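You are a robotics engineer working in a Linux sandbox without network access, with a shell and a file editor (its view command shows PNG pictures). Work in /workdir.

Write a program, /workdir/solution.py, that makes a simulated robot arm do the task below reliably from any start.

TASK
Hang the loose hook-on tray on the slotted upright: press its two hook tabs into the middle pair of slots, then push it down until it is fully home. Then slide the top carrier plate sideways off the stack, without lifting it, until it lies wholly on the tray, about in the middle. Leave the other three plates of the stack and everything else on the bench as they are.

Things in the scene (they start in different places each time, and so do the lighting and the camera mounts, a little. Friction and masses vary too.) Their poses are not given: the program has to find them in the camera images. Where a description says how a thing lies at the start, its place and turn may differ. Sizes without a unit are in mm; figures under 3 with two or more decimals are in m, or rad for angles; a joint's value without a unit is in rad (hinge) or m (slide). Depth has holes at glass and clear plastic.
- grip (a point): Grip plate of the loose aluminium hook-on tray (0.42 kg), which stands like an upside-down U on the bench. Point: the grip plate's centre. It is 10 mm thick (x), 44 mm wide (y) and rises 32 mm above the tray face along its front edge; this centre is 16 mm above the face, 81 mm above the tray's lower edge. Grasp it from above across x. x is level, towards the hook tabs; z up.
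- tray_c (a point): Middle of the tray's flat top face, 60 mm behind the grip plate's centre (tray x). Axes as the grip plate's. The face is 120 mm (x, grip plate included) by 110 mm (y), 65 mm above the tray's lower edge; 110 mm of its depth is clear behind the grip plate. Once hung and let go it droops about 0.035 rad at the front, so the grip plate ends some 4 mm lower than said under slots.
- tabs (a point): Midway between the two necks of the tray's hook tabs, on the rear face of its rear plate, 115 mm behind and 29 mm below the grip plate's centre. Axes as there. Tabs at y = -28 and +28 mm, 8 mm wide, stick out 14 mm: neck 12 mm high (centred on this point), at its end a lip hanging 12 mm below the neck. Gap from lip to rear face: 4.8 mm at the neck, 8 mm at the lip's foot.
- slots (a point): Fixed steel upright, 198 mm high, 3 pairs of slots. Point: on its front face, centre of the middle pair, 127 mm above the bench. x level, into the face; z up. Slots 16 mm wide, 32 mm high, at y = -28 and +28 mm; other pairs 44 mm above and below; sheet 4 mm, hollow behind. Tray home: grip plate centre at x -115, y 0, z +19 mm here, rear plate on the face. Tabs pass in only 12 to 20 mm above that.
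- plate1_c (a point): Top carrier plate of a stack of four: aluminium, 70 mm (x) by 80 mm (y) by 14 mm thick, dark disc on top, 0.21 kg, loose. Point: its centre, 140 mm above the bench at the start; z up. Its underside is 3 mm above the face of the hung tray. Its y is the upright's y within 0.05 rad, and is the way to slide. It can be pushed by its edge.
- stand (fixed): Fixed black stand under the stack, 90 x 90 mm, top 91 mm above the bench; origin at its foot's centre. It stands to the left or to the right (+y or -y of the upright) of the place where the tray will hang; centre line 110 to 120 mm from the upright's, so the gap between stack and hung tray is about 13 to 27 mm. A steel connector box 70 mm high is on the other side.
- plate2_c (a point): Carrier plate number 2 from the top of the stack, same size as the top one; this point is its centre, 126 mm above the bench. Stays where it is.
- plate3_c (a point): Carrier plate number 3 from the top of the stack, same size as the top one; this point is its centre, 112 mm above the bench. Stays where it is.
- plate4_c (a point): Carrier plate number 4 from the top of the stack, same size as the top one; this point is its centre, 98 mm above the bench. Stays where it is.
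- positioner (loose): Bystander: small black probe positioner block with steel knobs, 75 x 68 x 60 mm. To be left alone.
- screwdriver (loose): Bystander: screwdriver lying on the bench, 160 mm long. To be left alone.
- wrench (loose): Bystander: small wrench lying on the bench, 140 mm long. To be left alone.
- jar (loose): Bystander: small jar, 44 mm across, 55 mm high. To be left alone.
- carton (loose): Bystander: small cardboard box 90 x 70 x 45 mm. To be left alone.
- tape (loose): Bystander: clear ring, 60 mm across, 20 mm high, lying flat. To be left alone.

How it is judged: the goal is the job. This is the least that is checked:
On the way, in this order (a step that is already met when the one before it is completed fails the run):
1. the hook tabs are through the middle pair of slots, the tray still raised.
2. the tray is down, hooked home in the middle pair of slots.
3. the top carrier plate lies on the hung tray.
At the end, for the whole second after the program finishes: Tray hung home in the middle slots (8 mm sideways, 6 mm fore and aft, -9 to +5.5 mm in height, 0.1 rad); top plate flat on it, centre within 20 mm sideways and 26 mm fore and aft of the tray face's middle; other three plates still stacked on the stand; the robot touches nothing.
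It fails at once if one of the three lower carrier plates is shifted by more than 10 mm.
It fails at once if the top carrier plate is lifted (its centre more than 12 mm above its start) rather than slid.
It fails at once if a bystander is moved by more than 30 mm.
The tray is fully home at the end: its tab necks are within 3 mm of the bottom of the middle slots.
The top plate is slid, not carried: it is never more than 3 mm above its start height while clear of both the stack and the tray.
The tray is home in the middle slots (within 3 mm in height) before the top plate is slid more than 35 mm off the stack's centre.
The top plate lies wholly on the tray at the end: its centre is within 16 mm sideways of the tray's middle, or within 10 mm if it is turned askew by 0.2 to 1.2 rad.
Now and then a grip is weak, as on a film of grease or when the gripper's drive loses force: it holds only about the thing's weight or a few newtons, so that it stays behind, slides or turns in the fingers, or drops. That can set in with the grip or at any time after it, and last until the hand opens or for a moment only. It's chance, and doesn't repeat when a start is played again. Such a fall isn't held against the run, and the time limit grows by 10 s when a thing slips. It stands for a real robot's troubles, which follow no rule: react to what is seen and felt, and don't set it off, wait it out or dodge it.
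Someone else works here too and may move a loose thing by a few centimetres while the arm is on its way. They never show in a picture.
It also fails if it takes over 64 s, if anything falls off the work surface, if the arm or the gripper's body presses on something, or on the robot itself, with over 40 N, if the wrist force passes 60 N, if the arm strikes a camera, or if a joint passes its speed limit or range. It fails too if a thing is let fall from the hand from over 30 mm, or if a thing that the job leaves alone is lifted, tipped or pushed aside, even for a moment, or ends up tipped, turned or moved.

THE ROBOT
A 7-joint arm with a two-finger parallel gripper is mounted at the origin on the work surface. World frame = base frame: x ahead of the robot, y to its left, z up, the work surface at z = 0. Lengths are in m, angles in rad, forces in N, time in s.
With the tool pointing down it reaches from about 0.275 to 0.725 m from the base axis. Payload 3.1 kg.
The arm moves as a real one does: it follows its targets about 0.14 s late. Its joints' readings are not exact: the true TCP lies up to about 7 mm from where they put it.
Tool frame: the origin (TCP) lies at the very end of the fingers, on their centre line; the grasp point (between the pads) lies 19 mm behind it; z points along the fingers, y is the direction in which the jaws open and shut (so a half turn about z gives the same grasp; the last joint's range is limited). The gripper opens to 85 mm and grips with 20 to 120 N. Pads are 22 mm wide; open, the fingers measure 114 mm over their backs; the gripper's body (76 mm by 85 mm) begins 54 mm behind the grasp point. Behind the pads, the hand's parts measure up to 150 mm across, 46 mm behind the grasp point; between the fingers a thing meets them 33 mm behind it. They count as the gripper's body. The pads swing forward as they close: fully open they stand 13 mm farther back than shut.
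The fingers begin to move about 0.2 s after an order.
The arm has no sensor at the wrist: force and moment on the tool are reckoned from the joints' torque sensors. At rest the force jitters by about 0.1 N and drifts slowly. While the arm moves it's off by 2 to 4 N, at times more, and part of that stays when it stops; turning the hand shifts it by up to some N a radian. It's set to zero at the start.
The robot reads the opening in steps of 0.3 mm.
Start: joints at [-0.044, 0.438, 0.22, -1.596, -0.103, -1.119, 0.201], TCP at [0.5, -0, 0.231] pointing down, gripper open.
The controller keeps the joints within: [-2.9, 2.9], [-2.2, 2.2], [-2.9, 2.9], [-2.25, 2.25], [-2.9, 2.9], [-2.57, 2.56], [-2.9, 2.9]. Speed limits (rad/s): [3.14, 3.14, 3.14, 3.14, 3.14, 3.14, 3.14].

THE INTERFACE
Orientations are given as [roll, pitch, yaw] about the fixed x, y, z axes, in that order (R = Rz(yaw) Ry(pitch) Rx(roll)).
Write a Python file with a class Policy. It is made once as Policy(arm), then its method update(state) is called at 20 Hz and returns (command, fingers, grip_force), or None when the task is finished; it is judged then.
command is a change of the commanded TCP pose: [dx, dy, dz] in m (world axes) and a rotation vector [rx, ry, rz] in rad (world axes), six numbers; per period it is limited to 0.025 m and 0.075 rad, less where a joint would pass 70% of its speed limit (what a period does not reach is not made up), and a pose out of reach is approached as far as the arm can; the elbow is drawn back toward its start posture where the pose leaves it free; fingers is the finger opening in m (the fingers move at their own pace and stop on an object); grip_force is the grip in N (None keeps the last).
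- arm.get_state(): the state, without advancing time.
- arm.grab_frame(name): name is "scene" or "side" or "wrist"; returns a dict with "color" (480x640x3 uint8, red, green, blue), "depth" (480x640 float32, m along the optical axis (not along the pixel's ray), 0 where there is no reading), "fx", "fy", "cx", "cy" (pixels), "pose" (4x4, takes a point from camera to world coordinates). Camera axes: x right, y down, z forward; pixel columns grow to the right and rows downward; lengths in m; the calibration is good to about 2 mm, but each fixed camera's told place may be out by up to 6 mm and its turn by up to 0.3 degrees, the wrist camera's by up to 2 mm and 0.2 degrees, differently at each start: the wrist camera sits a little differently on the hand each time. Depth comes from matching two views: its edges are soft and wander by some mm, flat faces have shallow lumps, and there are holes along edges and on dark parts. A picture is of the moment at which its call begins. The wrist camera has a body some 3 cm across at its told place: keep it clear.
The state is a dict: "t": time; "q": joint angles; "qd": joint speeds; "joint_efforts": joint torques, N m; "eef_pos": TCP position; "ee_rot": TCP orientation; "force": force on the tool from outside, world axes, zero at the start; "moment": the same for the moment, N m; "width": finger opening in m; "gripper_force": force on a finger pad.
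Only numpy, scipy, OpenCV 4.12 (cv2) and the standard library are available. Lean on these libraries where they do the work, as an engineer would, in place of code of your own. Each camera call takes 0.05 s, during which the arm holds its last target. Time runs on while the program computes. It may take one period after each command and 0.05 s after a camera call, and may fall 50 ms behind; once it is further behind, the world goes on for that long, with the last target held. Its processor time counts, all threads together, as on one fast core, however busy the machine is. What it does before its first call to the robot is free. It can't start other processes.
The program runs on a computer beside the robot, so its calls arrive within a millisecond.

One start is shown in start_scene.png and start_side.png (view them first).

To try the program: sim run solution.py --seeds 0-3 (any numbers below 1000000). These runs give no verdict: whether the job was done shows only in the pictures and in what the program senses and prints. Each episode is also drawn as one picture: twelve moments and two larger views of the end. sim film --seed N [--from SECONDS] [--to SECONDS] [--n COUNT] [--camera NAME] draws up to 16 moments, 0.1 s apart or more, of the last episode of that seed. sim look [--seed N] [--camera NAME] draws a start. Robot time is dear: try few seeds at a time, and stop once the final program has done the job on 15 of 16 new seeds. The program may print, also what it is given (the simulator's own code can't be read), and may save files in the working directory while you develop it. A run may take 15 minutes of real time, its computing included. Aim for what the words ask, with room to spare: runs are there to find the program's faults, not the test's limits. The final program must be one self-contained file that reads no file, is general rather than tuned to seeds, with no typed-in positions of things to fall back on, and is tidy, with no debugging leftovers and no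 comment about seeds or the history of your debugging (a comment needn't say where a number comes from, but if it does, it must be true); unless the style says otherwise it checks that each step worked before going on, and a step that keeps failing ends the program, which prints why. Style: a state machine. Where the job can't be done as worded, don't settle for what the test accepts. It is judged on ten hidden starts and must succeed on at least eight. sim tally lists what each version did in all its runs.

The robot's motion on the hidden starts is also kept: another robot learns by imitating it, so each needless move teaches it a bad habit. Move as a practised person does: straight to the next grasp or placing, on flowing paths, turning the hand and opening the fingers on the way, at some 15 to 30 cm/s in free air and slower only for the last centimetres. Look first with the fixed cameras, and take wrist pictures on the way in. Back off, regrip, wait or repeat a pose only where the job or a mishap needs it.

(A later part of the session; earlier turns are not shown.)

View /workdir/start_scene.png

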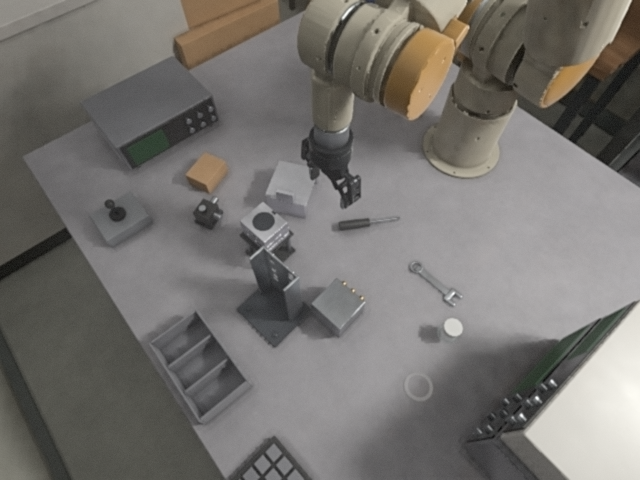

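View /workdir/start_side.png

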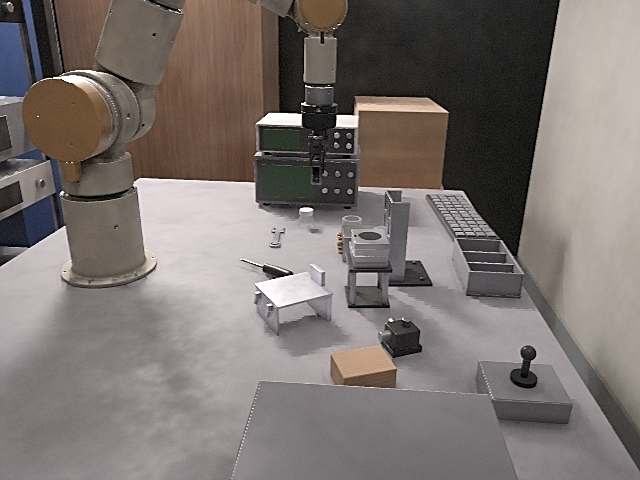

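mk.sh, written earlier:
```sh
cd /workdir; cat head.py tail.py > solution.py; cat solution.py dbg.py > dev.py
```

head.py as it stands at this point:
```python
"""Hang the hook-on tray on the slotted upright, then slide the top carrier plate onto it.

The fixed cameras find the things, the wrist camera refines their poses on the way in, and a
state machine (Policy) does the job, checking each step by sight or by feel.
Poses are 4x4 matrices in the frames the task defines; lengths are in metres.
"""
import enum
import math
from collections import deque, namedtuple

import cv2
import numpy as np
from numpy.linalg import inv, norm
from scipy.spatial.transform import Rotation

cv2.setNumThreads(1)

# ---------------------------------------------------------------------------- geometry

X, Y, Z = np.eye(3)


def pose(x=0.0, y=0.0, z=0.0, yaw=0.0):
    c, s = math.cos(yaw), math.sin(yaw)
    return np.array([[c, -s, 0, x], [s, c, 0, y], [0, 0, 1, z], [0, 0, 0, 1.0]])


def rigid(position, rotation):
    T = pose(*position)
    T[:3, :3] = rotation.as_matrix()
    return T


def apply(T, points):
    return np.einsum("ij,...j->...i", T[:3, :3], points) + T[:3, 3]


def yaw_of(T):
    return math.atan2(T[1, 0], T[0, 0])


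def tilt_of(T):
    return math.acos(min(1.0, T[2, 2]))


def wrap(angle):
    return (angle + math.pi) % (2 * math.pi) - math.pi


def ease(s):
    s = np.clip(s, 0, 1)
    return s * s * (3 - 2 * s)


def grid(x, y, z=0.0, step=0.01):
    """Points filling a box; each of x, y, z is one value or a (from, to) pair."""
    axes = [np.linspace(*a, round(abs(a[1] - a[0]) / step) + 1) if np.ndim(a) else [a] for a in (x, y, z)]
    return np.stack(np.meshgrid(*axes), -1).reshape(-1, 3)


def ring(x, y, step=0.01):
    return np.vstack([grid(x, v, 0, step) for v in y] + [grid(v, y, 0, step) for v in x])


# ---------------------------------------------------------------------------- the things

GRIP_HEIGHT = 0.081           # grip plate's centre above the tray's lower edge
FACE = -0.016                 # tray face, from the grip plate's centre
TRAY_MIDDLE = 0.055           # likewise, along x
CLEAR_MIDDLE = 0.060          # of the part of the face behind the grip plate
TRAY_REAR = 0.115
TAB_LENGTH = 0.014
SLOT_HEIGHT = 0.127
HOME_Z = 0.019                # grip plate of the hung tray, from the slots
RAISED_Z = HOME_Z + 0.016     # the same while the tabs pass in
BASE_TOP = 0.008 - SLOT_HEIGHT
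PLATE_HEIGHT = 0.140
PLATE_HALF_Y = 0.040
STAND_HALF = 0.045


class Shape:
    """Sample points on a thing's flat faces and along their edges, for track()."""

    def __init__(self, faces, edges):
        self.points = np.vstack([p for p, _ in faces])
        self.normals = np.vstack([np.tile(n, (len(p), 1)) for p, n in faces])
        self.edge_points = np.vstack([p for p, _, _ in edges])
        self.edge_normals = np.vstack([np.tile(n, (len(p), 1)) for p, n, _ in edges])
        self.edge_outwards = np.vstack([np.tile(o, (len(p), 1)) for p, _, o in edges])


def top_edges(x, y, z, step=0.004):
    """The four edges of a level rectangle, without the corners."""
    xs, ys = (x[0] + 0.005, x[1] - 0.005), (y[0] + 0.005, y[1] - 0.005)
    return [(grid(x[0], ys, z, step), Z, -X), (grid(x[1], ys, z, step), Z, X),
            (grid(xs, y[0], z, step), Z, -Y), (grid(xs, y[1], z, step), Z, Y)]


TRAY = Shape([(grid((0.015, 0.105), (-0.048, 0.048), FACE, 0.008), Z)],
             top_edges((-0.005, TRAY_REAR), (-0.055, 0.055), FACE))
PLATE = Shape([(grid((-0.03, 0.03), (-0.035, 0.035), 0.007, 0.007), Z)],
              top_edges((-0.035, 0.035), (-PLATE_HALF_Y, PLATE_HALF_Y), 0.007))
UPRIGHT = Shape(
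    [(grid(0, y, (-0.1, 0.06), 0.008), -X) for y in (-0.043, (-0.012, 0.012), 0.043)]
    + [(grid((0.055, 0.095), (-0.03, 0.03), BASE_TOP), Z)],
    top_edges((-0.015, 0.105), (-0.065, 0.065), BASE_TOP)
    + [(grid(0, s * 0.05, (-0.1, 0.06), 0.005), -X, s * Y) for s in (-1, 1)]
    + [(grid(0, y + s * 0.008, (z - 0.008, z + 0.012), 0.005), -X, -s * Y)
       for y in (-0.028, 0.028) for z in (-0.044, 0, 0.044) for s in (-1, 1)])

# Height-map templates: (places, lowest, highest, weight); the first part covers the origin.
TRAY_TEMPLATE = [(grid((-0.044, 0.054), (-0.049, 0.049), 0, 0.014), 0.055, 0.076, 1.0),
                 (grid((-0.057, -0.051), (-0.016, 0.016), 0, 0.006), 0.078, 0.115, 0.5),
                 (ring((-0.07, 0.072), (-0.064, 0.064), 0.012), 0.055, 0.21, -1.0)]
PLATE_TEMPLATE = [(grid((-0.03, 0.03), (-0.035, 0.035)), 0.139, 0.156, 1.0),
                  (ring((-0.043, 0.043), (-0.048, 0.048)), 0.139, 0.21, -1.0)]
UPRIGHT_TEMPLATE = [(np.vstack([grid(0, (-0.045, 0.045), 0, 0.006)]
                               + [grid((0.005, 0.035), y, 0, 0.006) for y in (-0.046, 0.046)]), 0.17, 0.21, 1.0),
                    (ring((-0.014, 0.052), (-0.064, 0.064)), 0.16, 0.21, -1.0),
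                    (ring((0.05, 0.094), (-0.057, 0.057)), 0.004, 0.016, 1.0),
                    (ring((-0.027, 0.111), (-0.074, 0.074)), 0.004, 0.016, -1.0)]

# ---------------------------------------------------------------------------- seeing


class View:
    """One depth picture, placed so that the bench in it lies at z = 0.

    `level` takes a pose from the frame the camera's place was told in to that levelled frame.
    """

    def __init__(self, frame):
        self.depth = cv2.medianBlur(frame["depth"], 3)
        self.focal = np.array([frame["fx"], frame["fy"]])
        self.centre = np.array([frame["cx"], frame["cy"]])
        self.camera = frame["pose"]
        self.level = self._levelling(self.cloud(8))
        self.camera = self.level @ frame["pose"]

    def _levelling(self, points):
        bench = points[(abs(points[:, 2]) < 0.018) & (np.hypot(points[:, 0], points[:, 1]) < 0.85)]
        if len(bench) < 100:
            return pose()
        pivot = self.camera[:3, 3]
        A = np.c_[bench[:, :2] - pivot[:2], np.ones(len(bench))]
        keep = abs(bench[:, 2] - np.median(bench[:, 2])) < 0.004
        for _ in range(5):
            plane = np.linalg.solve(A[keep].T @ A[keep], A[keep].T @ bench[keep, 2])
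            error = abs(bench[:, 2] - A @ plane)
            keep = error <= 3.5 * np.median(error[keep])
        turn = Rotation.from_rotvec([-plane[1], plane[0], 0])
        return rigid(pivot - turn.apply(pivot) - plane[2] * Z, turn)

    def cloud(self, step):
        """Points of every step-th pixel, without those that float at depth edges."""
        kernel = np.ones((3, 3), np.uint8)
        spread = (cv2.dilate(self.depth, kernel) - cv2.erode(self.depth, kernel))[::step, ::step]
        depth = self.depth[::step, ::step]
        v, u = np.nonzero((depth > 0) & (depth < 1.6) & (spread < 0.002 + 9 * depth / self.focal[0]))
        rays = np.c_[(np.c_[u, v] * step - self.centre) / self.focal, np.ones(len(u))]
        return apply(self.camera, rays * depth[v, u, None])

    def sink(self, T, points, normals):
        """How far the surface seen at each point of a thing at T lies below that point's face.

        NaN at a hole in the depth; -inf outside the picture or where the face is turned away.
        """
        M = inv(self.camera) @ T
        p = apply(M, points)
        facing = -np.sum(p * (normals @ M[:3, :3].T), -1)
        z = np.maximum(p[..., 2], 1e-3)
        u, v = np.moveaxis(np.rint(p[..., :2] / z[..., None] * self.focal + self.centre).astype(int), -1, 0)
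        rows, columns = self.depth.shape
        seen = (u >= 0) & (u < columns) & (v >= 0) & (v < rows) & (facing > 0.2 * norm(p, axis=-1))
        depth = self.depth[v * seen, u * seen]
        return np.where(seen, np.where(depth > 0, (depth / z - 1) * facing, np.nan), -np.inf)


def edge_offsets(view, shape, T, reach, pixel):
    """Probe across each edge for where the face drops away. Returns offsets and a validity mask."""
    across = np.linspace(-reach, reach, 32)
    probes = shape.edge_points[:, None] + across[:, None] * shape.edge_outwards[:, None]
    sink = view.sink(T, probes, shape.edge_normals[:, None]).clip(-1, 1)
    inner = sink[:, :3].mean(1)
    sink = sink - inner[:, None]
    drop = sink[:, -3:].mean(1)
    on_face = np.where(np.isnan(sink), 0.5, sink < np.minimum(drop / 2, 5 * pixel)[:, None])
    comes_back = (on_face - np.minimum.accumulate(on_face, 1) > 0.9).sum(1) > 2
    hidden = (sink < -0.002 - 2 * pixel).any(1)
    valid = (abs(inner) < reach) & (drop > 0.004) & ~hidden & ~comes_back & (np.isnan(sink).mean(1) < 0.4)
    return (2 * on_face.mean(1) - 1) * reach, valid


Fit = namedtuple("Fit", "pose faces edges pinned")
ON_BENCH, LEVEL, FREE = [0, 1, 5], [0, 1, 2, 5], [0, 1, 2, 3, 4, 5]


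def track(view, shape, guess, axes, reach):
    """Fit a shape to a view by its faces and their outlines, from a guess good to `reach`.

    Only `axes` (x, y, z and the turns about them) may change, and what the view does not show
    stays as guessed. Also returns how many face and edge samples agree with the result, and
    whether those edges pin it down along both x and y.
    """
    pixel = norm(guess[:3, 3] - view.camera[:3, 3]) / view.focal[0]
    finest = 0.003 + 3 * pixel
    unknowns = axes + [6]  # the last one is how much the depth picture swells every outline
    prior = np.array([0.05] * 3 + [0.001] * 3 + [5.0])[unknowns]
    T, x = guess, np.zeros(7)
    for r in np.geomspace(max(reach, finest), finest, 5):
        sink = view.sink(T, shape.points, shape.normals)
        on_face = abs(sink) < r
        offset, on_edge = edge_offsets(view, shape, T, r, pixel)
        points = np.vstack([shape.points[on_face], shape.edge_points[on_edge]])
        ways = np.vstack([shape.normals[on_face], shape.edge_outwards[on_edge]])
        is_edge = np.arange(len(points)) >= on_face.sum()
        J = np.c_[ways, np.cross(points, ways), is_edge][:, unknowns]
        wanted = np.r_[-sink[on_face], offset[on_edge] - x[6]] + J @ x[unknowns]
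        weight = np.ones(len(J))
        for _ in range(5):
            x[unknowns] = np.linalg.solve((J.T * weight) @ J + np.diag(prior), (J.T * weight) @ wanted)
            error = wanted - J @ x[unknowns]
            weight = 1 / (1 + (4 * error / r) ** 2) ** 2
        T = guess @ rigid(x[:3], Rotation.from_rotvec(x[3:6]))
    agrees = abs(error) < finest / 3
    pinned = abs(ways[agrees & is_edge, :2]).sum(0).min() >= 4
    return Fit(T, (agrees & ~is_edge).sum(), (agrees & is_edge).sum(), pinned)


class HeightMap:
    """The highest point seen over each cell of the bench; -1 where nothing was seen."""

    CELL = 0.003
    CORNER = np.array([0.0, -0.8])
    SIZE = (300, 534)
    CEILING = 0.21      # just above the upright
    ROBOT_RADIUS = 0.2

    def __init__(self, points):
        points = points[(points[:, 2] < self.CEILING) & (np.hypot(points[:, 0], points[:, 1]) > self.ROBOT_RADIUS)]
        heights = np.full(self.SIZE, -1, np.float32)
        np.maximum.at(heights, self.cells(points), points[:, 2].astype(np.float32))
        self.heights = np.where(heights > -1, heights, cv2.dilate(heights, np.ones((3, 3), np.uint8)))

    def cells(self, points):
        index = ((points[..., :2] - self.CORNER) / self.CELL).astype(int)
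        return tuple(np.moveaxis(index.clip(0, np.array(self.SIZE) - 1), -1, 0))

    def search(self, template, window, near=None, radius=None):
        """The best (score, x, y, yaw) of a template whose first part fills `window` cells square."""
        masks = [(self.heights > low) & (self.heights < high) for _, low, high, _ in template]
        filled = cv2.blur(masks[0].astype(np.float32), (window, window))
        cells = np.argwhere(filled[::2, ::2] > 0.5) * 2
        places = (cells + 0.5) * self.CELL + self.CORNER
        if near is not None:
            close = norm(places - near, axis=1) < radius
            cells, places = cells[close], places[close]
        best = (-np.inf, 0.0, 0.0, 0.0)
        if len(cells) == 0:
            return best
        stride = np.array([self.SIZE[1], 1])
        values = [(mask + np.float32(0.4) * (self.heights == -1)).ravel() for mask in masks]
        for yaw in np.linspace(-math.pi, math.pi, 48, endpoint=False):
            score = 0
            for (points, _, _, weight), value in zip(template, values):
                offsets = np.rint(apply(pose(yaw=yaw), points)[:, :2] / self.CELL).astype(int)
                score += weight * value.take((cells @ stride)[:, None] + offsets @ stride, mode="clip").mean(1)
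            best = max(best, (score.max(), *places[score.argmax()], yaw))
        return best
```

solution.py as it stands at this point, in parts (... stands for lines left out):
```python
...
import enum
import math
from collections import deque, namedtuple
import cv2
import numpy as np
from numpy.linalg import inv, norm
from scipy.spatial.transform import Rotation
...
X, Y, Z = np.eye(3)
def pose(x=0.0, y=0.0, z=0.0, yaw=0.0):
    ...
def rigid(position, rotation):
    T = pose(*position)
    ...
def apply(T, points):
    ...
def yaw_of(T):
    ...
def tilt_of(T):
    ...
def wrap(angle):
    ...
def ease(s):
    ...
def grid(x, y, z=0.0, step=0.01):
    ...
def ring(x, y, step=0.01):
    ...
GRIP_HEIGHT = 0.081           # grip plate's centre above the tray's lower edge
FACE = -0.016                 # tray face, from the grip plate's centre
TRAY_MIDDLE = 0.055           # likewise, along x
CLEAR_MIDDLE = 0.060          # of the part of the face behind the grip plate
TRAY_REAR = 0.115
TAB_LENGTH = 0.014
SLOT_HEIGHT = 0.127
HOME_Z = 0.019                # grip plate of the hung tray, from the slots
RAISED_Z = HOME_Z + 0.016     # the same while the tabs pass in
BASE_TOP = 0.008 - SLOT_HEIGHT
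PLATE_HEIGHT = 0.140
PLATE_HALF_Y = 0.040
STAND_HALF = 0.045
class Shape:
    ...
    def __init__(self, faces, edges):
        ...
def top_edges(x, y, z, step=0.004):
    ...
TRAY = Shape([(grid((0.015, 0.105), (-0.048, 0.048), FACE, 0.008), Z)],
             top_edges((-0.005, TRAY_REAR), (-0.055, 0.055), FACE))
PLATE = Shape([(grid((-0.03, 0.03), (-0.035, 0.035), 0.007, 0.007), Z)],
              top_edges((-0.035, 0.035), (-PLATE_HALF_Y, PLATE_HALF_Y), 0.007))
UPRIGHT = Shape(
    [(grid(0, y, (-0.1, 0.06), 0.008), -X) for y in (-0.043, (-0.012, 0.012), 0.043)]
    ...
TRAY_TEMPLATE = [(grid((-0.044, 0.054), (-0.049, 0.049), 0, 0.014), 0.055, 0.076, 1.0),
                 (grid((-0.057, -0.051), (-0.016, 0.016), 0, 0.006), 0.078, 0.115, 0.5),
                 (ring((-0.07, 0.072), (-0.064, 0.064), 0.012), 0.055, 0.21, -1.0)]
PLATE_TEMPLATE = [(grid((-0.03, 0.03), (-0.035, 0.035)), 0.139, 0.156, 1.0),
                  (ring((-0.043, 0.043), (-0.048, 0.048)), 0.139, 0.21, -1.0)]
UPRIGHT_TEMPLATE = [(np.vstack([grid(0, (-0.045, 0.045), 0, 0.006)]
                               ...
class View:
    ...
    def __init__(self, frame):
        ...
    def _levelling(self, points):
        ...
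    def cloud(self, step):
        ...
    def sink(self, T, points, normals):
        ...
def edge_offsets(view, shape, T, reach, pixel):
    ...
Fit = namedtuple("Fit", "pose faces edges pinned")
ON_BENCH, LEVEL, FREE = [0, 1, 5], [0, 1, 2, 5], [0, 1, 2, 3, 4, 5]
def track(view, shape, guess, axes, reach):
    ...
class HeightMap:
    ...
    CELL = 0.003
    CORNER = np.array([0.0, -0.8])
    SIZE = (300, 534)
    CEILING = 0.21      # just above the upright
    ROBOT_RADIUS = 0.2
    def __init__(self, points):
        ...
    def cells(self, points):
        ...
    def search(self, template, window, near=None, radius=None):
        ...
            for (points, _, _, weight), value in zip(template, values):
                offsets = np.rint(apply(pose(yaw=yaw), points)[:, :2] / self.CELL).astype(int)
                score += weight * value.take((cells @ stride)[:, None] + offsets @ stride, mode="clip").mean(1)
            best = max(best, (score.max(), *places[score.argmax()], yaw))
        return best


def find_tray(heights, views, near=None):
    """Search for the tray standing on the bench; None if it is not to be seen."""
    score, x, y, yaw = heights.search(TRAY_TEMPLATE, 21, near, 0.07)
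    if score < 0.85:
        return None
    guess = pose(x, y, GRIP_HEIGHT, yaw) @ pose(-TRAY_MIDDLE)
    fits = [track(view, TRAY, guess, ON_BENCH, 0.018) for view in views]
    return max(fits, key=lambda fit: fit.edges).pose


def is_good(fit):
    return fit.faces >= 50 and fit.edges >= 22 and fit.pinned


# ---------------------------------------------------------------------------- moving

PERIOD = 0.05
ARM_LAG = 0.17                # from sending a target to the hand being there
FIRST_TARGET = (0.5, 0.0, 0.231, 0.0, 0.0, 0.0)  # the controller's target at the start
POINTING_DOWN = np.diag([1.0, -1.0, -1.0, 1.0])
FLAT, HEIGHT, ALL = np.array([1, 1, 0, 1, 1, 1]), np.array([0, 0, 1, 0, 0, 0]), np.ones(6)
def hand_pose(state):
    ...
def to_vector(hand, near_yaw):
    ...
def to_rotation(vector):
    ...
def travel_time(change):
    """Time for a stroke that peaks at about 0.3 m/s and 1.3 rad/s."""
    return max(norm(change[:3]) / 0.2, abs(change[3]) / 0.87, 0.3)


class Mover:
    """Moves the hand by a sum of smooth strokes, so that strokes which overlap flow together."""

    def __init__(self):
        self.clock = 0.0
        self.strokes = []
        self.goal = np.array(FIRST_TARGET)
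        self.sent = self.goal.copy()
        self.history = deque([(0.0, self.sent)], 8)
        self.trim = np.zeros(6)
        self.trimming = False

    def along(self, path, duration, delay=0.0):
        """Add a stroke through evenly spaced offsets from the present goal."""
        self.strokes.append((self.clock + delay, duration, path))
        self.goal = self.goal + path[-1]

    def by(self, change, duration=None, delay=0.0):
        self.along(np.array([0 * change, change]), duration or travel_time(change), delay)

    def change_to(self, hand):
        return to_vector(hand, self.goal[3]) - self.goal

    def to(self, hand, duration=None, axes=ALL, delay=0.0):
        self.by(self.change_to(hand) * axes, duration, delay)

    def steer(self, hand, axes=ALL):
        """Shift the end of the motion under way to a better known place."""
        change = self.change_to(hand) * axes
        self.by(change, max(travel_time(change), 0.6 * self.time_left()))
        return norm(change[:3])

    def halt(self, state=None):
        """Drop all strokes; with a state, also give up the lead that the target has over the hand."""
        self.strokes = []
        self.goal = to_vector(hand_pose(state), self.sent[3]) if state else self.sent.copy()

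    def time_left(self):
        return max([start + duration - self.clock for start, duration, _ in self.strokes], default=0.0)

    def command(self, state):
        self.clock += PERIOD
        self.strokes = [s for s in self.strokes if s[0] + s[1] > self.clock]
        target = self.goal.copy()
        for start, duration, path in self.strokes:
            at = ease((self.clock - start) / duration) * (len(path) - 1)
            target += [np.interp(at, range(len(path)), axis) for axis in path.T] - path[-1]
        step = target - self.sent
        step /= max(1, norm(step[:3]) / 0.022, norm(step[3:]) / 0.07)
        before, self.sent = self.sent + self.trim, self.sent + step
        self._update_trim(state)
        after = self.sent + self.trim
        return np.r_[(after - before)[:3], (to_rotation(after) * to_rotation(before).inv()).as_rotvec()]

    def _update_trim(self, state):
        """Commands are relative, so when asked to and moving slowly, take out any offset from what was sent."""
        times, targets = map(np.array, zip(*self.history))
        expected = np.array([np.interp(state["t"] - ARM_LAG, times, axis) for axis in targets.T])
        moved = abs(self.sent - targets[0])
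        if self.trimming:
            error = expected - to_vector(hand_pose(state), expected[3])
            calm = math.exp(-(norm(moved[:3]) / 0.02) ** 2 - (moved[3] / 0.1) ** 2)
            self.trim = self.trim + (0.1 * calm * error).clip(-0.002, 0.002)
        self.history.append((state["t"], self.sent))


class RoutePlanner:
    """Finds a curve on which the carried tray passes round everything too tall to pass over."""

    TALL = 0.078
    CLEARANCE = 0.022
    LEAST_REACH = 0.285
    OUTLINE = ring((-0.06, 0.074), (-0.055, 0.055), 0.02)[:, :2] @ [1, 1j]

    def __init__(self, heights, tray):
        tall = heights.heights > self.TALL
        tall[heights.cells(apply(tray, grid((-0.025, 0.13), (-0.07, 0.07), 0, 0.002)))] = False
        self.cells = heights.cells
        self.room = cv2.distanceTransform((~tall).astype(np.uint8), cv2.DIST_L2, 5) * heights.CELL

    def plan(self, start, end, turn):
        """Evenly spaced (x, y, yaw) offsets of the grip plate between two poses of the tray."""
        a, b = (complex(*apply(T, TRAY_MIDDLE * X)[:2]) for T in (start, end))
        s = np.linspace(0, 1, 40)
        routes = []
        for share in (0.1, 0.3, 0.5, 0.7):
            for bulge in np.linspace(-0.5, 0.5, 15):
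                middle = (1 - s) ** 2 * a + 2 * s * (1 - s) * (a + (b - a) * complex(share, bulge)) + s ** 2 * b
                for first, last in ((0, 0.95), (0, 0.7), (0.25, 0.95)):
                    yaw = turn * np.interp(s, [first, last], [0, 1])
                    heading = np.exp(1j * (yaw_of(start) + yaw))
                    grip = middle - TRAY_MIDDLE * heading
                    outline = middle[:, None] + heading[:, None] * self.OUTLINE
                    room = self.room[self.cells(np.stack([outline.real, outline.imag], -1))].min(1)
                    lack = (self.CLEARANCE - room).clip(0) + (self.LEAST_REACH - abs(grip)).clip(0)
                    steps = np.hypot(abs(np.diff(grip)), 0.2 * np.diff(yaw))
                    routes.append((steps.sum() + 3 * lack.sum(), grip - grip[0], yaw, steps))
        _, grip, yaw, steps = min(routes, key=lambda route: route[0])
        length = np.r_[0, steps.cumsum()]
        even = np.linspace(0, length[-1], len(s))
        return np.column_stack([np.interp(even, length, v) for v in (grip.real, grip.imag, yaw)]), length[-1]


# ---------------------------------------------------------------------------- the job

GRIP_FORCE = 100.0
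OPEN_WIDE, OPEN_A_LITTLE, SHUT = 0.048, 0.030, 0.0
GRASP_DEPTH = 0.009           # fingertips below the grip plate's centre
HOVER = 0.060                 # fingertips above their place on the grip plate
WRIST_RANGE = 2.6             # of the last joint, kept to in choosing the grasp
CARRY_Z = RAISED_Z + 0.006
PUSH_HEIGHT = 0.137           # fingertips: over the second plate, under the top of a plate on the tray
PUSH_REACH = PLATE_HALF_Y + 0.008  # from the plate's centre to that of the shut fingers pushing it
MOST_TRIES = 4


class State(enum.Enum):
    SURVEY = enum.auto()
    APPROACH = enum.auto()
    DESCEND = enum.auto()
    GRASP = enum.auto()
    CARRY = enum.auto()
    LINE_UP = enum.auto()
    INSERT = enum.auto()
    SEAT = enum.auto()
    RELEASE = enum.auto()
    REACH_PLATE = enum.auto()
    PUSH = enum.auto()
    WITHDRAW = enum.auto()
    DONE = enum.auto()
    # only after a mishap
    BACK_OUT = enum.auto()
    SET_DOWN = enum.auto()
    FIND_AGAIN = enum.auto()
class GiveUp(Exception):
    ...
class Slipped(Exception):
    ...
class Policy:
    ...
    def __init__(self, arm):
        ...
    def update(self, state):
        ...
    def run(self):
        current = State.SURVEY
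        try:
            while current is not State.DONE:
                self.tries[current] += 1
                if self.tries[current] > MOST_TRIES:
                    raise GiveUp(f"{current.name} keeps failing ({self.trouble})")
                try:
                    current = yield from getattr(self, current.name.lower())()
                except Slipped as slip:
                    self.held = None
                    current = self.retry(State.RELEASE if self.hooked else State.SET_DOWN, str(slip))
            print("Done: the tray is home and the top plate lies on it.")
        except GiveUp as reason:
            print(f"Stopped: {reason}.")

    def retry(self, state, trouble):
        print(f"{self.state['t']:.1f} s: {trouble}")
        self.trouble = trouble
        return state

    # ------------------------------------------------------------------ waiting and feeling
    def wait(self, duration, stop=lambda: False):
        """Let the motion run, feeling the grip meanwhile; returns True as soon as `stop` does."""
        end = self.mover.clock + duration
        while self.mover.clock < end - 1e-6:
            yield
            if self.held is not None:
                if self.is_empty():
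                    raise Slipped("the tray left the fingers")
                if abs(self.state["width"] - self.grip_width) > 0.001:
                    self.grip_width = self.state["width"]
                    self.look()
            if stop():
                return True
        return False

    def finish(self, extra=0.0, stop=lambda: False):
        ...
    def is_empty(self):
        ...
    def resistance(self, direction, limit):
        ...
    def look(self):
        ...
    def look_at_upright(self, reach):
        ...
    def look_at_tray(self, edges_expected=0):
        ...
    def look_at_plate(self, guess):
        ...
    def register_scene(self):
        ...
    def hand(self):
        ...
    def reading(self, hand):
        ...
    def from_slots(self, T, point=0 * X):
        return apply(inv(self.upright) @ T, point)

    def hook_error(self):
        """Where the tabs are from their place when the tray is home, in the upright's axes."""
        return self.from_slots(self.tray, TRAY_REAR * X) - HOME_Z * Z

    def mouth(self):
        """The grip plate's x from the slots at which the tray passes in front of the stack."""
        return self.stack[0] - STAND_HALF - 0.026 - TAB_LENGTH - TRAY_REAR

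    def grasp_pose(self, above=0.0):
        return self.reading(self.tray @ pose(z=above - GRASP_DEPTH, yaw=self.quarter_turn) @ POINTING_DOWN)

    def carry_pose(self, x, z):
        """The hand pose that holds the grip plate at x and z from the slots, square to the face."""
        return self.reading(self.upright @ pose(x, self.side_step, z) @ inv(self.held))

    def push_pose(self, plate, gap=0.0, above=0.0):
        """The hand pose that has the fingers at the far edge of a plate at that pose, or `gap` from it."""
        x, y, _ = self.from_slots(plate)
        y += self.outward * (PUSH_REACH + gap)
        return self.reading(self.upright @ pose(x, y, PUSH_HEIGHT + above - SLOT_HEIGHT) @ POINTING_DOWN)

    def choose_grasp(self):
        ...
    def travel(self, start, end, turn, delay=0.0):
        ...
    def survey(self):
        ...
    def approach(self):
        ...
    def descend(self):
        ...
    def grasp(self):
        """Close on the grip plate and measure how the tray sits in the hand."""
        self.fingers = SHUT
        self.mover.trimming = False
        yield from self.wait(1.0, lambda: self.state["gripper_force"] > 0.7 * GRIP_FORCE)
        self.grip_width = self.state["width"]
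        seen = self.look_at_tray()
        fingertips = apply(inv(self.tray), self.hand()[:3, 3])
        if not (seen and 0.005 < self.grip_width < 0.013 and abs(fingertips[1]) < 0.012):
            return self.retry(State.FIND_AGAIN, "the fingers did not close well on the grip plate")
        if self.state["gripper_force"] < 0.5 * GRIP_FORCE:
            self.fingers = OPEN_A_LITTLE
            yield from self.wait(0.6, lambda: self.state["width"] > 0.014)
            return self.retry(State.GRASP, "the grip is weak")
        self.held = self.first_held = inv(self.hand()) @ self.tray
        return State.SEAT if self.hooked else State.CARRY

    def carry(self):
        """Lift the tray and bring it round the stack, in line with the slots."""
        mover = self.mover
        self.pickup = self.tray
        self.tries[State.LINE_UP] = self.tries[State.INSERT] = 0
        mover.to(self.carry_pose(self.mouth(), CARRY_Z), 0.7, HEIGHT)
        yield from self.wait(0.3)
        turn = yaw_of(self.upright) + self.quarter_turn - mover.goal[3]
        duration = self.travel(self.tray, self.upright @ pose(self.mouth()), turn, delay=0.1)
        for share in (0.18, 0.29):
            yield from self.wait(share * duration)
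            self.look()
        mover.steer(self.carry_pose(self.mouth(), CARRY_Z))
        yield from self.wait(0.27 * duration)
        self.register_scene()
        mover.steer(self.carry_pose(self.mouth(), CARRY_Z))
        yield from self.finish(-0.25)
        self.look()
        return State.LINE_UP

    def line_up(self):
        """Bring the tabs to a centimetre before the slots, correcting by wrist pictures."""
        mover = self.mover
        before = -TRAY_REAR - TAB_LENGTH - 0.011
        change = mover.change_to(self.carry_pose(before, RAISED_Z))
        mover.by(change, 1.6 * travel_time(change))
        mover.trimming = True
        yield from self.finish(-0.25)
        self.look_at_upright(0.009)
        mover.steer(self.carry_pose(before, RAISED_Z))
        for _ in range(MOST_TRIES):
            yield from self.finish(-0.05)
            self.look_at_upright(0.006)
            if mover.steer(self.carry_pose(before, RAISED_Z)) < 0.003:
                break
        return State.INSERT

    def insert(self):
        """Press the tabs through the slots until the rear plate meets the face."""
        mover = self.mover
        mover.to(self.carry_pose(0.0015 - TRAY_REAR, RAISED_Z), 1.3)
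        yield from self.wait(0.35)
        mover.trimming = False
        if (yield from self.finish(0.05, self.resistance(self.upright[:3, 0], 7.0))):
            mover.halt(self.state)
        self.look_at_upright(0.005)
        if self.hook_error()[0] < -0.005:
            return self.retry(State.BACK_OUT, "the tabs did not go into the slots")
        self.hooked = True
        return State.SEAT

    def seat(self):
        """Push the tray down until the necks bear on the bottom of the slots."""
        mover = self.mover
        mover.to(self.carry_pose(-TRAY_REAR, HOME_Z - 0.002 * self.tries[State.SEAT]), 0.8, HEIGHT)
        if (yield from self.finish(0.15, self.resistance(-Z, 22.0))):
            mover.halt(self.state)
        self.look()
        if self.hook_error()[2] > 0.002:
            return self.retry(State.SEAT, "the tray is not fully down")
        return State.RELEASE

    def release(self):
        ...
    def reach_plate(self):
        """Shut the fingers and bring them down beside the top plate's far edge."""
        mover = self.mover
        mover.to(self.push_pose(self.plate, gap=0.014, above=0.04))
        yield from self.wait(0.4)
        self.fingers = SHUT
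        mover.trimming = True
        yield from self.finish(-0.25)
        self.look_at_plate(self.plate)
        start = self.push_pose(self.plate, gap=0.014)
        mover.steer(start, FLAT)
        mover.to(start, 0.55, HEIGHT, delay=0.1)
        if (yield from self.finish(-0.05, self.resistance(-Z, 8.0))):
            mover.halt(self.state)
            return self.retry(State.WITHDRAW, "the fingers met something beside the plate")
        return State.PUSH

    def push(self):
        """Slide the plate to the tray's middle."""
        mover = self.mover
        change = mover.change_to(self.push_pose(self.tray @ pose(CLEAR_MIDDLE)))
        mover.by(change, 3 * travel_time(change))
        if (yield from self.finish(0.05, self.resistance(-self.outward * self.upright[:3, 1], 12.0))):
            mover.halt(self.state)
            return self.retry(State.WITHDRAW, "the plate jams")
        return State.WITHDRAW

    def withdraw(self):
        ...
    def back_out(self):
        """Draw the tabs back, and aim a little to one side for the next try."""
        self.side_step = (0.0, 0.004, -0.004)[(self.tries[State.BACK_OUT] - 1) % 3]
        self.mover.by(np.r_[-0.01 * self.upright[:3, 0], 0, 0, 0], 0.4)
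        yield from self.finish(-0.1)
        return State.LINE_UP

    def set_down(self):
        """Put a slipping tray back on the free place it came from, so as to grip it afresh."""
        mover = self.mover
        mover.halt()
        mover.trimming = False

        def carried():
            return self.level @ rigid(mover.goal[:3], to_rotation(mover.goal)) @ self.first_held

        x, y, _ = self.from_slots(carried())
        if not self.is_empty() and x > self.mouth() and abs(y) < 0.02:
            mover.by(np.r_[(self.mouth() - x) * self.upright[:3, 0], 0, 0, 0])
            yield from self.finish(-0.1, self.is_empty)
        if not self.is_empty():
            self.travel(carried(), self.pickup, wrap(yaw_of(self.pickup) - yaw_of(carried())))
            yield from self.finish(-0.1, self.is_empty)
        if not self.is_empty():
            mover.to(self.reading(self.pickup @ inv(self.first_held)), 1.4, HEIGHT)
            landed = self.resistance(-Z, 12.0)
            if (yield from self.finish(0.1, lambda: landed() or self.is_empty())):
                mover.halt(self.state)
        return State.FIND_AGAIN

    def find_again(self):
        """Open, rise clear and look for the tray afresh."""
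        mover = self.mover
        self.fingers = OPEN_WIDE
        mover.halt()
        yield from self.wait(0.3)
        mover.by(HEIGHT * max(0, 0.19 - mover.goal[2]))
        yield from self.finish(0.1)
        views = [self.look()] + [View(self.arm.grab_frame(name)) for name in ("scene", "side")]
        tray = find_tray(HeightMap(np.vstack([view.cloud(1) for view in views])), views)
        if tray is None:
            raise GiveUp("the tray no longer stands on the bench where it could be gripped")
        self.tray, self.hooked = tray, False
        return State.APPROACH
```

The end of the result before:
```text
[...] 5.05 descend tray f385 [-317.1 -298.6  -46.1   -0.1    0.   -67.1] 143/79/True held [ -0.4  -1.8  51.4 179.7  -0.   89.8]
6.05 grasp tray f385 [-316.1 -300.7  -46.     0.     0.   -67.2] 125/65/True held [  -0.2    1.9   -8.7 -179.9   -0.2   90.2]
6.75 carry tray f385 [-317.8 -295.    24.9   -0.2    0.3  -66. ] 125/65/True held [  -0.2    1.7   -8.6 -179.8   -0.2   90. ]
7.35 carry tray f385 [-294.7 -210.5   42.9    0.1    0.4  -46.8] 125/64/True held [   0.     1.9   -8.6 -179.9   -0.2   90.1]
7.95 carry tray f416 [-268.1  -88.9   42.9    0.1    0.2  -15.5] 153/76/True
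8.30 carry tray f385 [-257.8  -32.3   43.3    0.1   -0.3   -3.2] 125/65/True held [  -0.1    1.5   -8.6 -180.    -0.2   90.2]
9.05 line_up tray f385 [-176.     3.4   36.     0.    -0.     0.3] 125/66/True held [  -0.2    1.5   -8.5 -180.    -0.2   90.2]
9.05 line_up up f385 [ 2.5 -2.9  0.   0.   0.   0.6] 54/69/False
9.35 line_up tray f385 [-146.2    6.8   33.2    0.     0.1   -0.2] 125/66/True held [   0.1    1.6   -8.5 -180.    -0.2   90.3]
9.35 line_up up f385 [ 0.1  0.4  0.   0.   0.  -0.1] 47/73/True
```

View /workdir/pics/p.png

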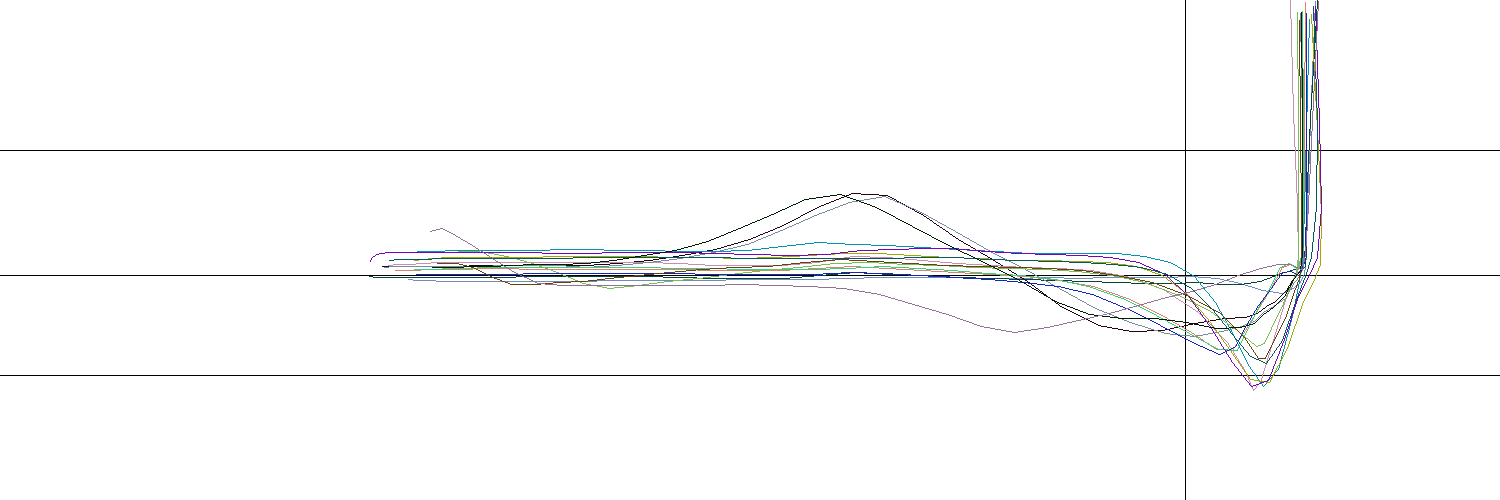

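```bash
cd /workdir; export OPENBLAS_NUM_THREADS=1; python3 - <<'E'
def rep(a,b):
    global s
    assert s.count(a)==1,a
    s=s.replace(a,b)
s=open('head.py').read()
rep('''def search(self, template, window, near=None, radius=None):
        """The best (score, x, y, yaw) of a template whose first part fills `window` cells square."""
        masks = [(self.heights > low) & (self.heights < high) for _, low, high, _ in template]''',
'''def search(self, template, window, near=None, radius=None, raised=0.0):
        """The best (score, x, y, yaw) of a template whose first part fills `window` cells square."""
        masks = [(self.heights > low + raised) & (self.heights < high + raised) for _, low, high, _ in template]''')
rep("""def ease(s):
    s = np.clip(s, 0, 1)
    return s * s * (3 - 2 * s)
""","""def steady(s):
    return min(max(s, 0.0), 1.0)


def smooth(s):
    return steady(s) ** 2 * (3 - 2 * steady(s))
""")
open('head.py','w').write(s)
s=open('tail.py').read()
i=s.index('def find_tray'); j=s.index('def is_good')
s=s[:i]+'''def find_tray(heights, views, near=None):
    """Search for the tray standing on the bench, or with a leg on something low; None if not seen."""
    for raised, axes in ((0.0, ON_BENCH), (0.01, FREE)):
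        score, x, y, yaw = heights.search(TRAY_TEMPLATE, 21, near, 0.07, raised)
        if score > 0.85:
            guess = pose(x, y, GRIP_HEIGHT + raised, yaw) @ pose(-TRAY_MIDDLE)
            fits = [track(view, TRAY, guess, axes, 0.018) for view in views]
            return max(fits, key=lambda fit: fit.edges).pose
    return None


'''+s[j:]
rep("def along(self, path, duration, delay=0.0):","def along(self, path, duration, delay=0.0, profile=smooth):")
rep("duration, path))","duration, path, profile))")
rep("for start, duration, _ in self.strokes]","for start, duration, _, _ in self.strokes]")
rep("""for start, duration, path in self.strokes:
            at = ease(""","""for start, duration, path, profile in self.strokes:
            at = profile(""")
rep("    def steer(self",'''    def creep(self, hand, speed, axes=ALL):
        """Move at a steady low speed, which bounds the force if something is met."""
        change = self.change_to(hand) * axes
        self.along(np.array([0 * change, change]), max(norm(change[:3]) / speed, PERIOD), profile=steady)

    def steer(self''')
rep("PUSH_HEIGHT = 0.137           # fingertips: over the second plate, under the top of a plate on the tray\n",
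"""PUSH_START_HEIGHT = 0.139     # fingertips: well over the second plate ...
PUSH_END_HEIGHT = 0.1365      # ... and in the end well under the top of the plate on the tray
RUN_UP = 0.022                # lets the arm settle on its line before the fingers reach the plate
""")
rep("MOST_TRIES = 4","MOST_TRIES = 5")
rep("    SET_DOWN = enum","    CATCH_HOOKS = enum.auto()\n    SET_DOWN = enum")
rep("self.retry(State.RELEASE if self.hooked else State.SET_DOWN, str(slip))","self.retry(self.after_slip(), str(slip))")
rep("    def retry(self",'''    def after_slip(self):
        if self.hooked:
            return State.RELEASE
        return State.CATCH_HOOKS if self.gap_to_face() < TAB_LENGTH - 0.002 else State.SET_DOWN

    def retry(self''')
rep("""                if abs(self.state["width"] - self.grip_width) > 0.001:
                    self.grip_width = self.state["width"]
""","""                if abs(self.state["width"] - self.grip_width) > 0.0007:
                    self.grip_width = self.state["width"]
""")
rep("    def mouth(self",'''    def gap_to_face(self):
        """How far the rear plate is from its place on the upright's face, going by the hand."""
        x, y, _ = self.from_slots(self.hand() @ self.first_held, TRAY_REAR * X)
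        return math.hypot(x, y)

    def mouth(self''')
rep('''        """The grip plate's x from the slots at which the tray passes in front of the stack."""
        return self.stack[0] - STAND_HALF - 0.026 - TAB_LENGTH - TRAY_REAR''',
'''        """Where the tray starts its way in: before the stack, and a little wide of it."""
        x = self.stack[0] - STAND_HALF - 0.026 - TAB_LENGTH - TRAY_REAR
        return self.upright @ pose(x, -0.005 * self.outward, RAISED_Z + 0.006)''')
rep("CARRY_Z = RAISED_Z + 0.006\n","")
rep('''    def carry_pose(self, x, z):
        """The hand pose that holds the grip plate at x and z from the slots, square to the face."""
        return self.reading(self.upright @ pose(x, self.side_step, z) @ inv(self.held))
''','''    def holding(self, tray):
        """The hand pose that holds the gripped tray at that pose."""
        return self.reading(tray @ inv(self.held))

    def before_slots(self, gap, z=RAISED_Z):
        """The hand pose that holds the tray square to the face, `gap` before it."""
        return self.holding(self.upright @ pose(-TRAY_REAR - gap, self.side_step, z))
''')
s=s.replace("self.carry_pose(self.mouth(), CARRY_Z)","self.holding(self.mouth())").replace("self.upright @ pose(self.mouth())","self.mouth()")
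rep("before = -TRAY_REAR - TAB_LENGTH - 0.011","gap = TAB_LENGTH + 0.010")
s=s.replace("self.carry_pose(before, RAISED_Z)","self.before_slots(gap)")
rep("mover.to(self.carry_pose(0.0015 - TRAY_REAR, RAISED_Z), 1.3)","mover.creep(self.before_slots(-0.0015), 0.02)")
rep("""        mover.to(self.carry_pose(-TRAY_REAR, HOME_Z - 0.002 * self.tries[State.SEAT]), 0.8, HEIGHT)
        if (yield from self.finish(0.15, self.resistance(-Z, 22.0))):""","""        tries = self.tries[State.SEAT]
        speed, force = (0.016, 11.0) if tries == 1 else (0.006, 15.0)
        mover.creep(self.before_slots(0, HOME_Z - 0.002 * tries), speed, HEIGHT)
        if (yield from self.finish(0.15, self.resistance(-Z, force))):""")
rep("def push_pose(self, plate, gap=0.0, above=0.0):","def push_pose(self, plate, height, gap=0.0):")
rep("PUSH_HEIGHT + above - SLOT","height - SLOT")
rep("self.push_pose(self.plate, gap=0.014, above=0.04)","self.push_pose(self.plate, PUSH_START_HEIGHT + 0.035, RUN_UP)")
rep("self.push_pose(self.plate, gap=0.014)","self.push_pose(self.plate, PUSH_START_HEIGHT, RUN_UP)")
rep("self.push_pose(self.tray @ pose(CLEAR_MIDDLE))","self.push_pose(self.tray @ pose(CLEAR_MIDDLE), PUSH_END_HEIGHT)")
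i=s.index("    def set_down"); j=s.index("    def find_again")
s=s[:i]+'''    def catch_hooks(self):
        """The tray slips with its tabs partly in: press on, so that it can only sink onto its hooks."""
        mover = self.mover
        inward = self.upright[:3, 0]
        mover.trimming = False
        if (yield from self.finish(0.1, self.resistance(inward, 7.0))):
            mover.halt(self.state)
        self.hooked = self.is_empty() or self.gap_to_face() < 0.005
        return State.RELEASE if self.hooked else State.SET_DOWN

    def set_down(self):
        """Put a slipping tray back on the free place it came from, so as to grip it afresh."""
        mover = self.mover
        mover.halt()
        mover.trimming = False

        def carried():
            return self.level @ rigid(mover.goal[:3], to_rotation(mover.goal)) @ self.first_held

        x, y, _ = apply(inv(self.mouth()) @ carried(), 0 * X)
        if not self.is_empty() and x > 0 and abs(y) < 0.02:
            mover.by(np.r_[-x * self.upright[:3, 0], 0, 0, 0])
            yield from self.finish(-0.1, self.is_empty)
        if not self.is_empty() and norm((carried() - self.pickup)[:2, 3]) > 0.015:
            mover.by((self.mouth()[2, 3] + 0.015 - carried()[2, 3]) * HEIGHT)
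            self.travel(carried(), self.pickup, wrap(yaw_of(self.pickup) - yaw_of(carried())))
            yield from self.finish(-0.1, self.is_empty)
        if not self.is_empty():
            landed = self.resistance(-Z, 7.0)
            mover.to(self.reading(pose(z=0.03) @ self.pickup @ inv(self.first_held)), 1.0)
            if not (yield from self.finish(-0.1, lambda: landed() or self.is_empty())):
                mover.creep(self.reading(self.pickup @ inv(self.first_held)), 0.02)
                yield from self.finish(0.1, lambda: landed() or self.is_empty())
            mover.halt(self.state)
        return State.FIND_AGAIN

'''+s[j:]
rep("""        inward = self.upright[:3, 0]
        mover.trimming = False
        if (yield from self.finish(0.1, self.resistance(inward, 7.0))):""","""        mover.trimming = False
        if (yield from self.finish(0.1, self.resistance(self.upright[:3, 0], 7.0))):""")
open('tail.py','w').write(s)
E
sh mk.sh
cat > inj.py <<'E'

_F={'2316':('carry',1.0,'loose'),'6555':('line_up',0.2,'loose'),'2167':('carry',1.35,'drop'),'3746':('insert',0.85,'loose'),'5516':('seat',0.1,'loose'),'3177':('carry',2.2,'drop')}
_S={}
def inject(s,st,r):
    k=str(int(abs(s.pics[0][3]['pose'][0,3])*1e6)%10000); when,dt,kind=_F[k]
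    if s.cur==when: _S.setdefault('t',st['t'])
    if 't' not in _S: return r
    e=st['t']-_S['t']-dt
    if kind=='drop' and 0<=e<.3: return r[0],.014,r[2]
    if kind=='loose' and 0<=e<.11: return r[0],.0102,r[2]
    return r
E
cat dev.py inj.py > devi.py; sim run devi.py --seeds 8-13 | grep -v drawn
```

```text
seed 8: ran (17.42 s, 0.07 s of it while the program computed)
  peaks (forces smoothed over 0.04 s; joint_speed as a share of its limit): {'wrist_N': 20.08, 'joint_speed': 0.35}; upsets: ['bracket was moved 16 mm at 2.0 s']
  printed:
    Done: the tray is home and the top plate lies on it.
    id 2316 turn -1.5707963267948966 stack [-0.052  0.113  0.013] [586.9  86.2 127.    0.    0.    7.3]
    final up [ 1.5 -0.1  0.1] 32 tray on up [-116.7    0.7   15.    -0.2   -1.8   -0.4] 49 plate on tray [ 6.9 -1.5  0.1 -0.1  0.1 -0.3]
    9.07 insert tray f385 [-113.7    0.9   34.4   -0.2   -0.1   -0.3] 108/35/True held [  0.3   0.9 -10.3 179.8  -0.5 -89.9]
    10.93 release tray f385 [-116.2   -0.5   15.    -0.    -1.9    0. ] 114/45/True held [   0.3    1.2    3.2 -179.9    1.9  -90.2]
seed 9: ran (16.07 s, 0.07 s of it while the program computed)
  peaks (forces smoothed over 0.04 s; joint_speed as a share of its limit): {'wrist_N': 18.5, 'joint_speed': 0.46}; upsets: ['bracket was moved 22 mm at 1.3 s']
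  printed:
    Done: the tray is home and the top plate lies on it.
    id 6555 turn 1.5707963267948966 stack [-0.052  0.118  0.013] [686.4 126.  127.    0.    0.    7. ]
    final up [ 0.  -1.2 -0.4] 18 tray on up [-118.6   -2.8   15.1   -0.2   -1.8    0.6] 48 plate on tray [ 3.8 -0.9  0.2 -0.2 -0.1 -0.3]
    7.58 insert tray f385 [-114.4   -1.    34.8    0.     0.     0.1] 126/41/True held [   0.6    2.1   -8.2 -179.9   -0.4   90. ]
    9.47 release tray f385 [-117.2   -1.1   15.2    0.    -1.8   -0.2] 125/46/True held [   2.3    1.7    4.  -179.7    2.1   89.9]
seed 10: ran (19.03 s, 0.18 s of it while the program computed)
  peaks (forces smoothed over 0.04 s; joint_speed as a share of its limit): {'wrist_N': 20.3, 'joint_speed': 0.57}
  printed:
    4.5 s: the tray is not where the hand took it
    Done: the tray is home and the top plate lies on it.
    id 2167 turn 1.5707963267948966 stack [-0.055 -0.109  0.013] [669.   57.4 127.    0.    0.   -8.3]
    final up [-1.1  0.8  0. ] 46 tray on up [-116.3   -0.5   14.4   -0.1   -2.2    0. ] 26 plate on tray [4.  1.5 0.1 0.1 0.1 1.6]
    10.73 insert tray f385 [-114.5   -1.2   34.7   -0.2    0.1    0. ] 130/39/True held [   0.9    0.2   -9.  -180.    -0.3   90. ]
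    12.58 release tray f385 [-117.3   -0.5   15.1   -0.    -1.8   -0. ] 125/48/True held [   3.3   -1.8    4.8 -179.5    2.2   90.1]
seed 11: ran (17.07 s, 0.07 s of it while the program computed)
  peaks (forces smoothed over 0.04 s; joint_speed as a share of its limit): {'wrist_N': 27.47, 'joint_speed': 0.54}
  printed:
    Done: the tray is home and the top plate lies on it.
    id 3746 turn 1.5707963267948966 stack [-0.057  0.118  0.013] [549.5 -18.8 127.    0.    0.  -11.3]
    final up [-0.  -0.4  0.5] 20 tray on up [-120.5    1.3   15.6   -0.1   -1.7   -0.5] 47 plate on tray [ 2.8  0.9  0.3 -0.  -0.2 -0.6]
    8.27 insert tray f385 [-120.1    0.    35.2   -0.1    0.8    0.1] 126/48/True held [  -0.2    1.6   -9.3 -179.9   -0.7   90. ]
    8.42 insert tray f385 [-116.9   -0.3   34.9   -0.     0.3    0.3] 128/42/True held [  -0.6    2.5   -9.  -179.8   -0.2   89.8]
    8.67 insert tray f385 [-114.3   -0.7   34.7   -0.1    0.4    0.4] 128/41/True held [  -0.8    2.5   -9.  -179.9   -0.2   89.7]
    10.47 release tray f385 [-117.6   -0.6   15.7   -0.1   -1.6    0.2] 125/51/True held [   0.9    0.8    6.2 -179.6    2.6   89.8]
seed 12: ran (16.85 s)
  peaks (forces smoothed over 0.04 s; joint_speed as a share of its limit): {'wrist_N': 28.86, 'joint_speed': 0.52}
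  printed:
    Done: the tray is home and the top plate lies on it.
    id 5516 turn 1.5707963267948966 stack [-0.05  -0.107  0.013] [579.7 234.5 127.    0.    0.   -7.8]
    final up [-0.3 -2.3  0.5] 44 tray on up [-116.4   -0.7   15.3    0.2   -1.7   -0.1] 24 plate on tray [ 5.4  0.   0.1  0.1 -0.1 -0.2]
    8.40 insert tray f385 [-114.4   -0.2   34.7   -0.     0.1   -0.2] 125/40/True held [   0.1    1.5   -9.1 -180.    -0.3   90.3]
    10.35 release tray f385 [-117.4   -1.    15.1   -0.1   -1.8    0.3] 119/48/True held [   0.9   -0.7    5.5 -179.8    2.2   90.2]
seed 13: ran (21.97 s, 0.22 s of it while the program computed)
  peaks (forces smoothed over 0.04 s; joint_speed as a share of its limit): {'wrist_N': 21.3, 'joint_speed': 0.49}; upsets: ['bracket was moved 32 mm at 1.5 s']
  printed:
    6.6 s: the tray is not where the hand took it
    Done: the tray is home and the top plate lies on it.
    id 3177 turn -1.5707963267948966 stack [-0.046 -0.111  0.013] [575.1  80.  127.    0.    0.   -5.7]
    final up [ 3.3 -0.9 -0.1] 41 tray on up [-117.2   -3.    14.9    0.1   -2.     0.5] 46 plate on tray [10.9 -3.7 -0.1  0.  -0.  -0.9]
    13.52 insert tray f385 [-113.8    0.3   35.6    0.1   -0.     0.1] 109/34/True held [  -0.6    2.7   -9.2 -180.    -0.4  -90.3]
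    15.47 release tray f385 [-117.4   -2.1   15.     0.    -1.8    0.4] 111/49/True held [  -1.6    1.6    4.7 -179.8    1.9  -90.6]
6 run
```

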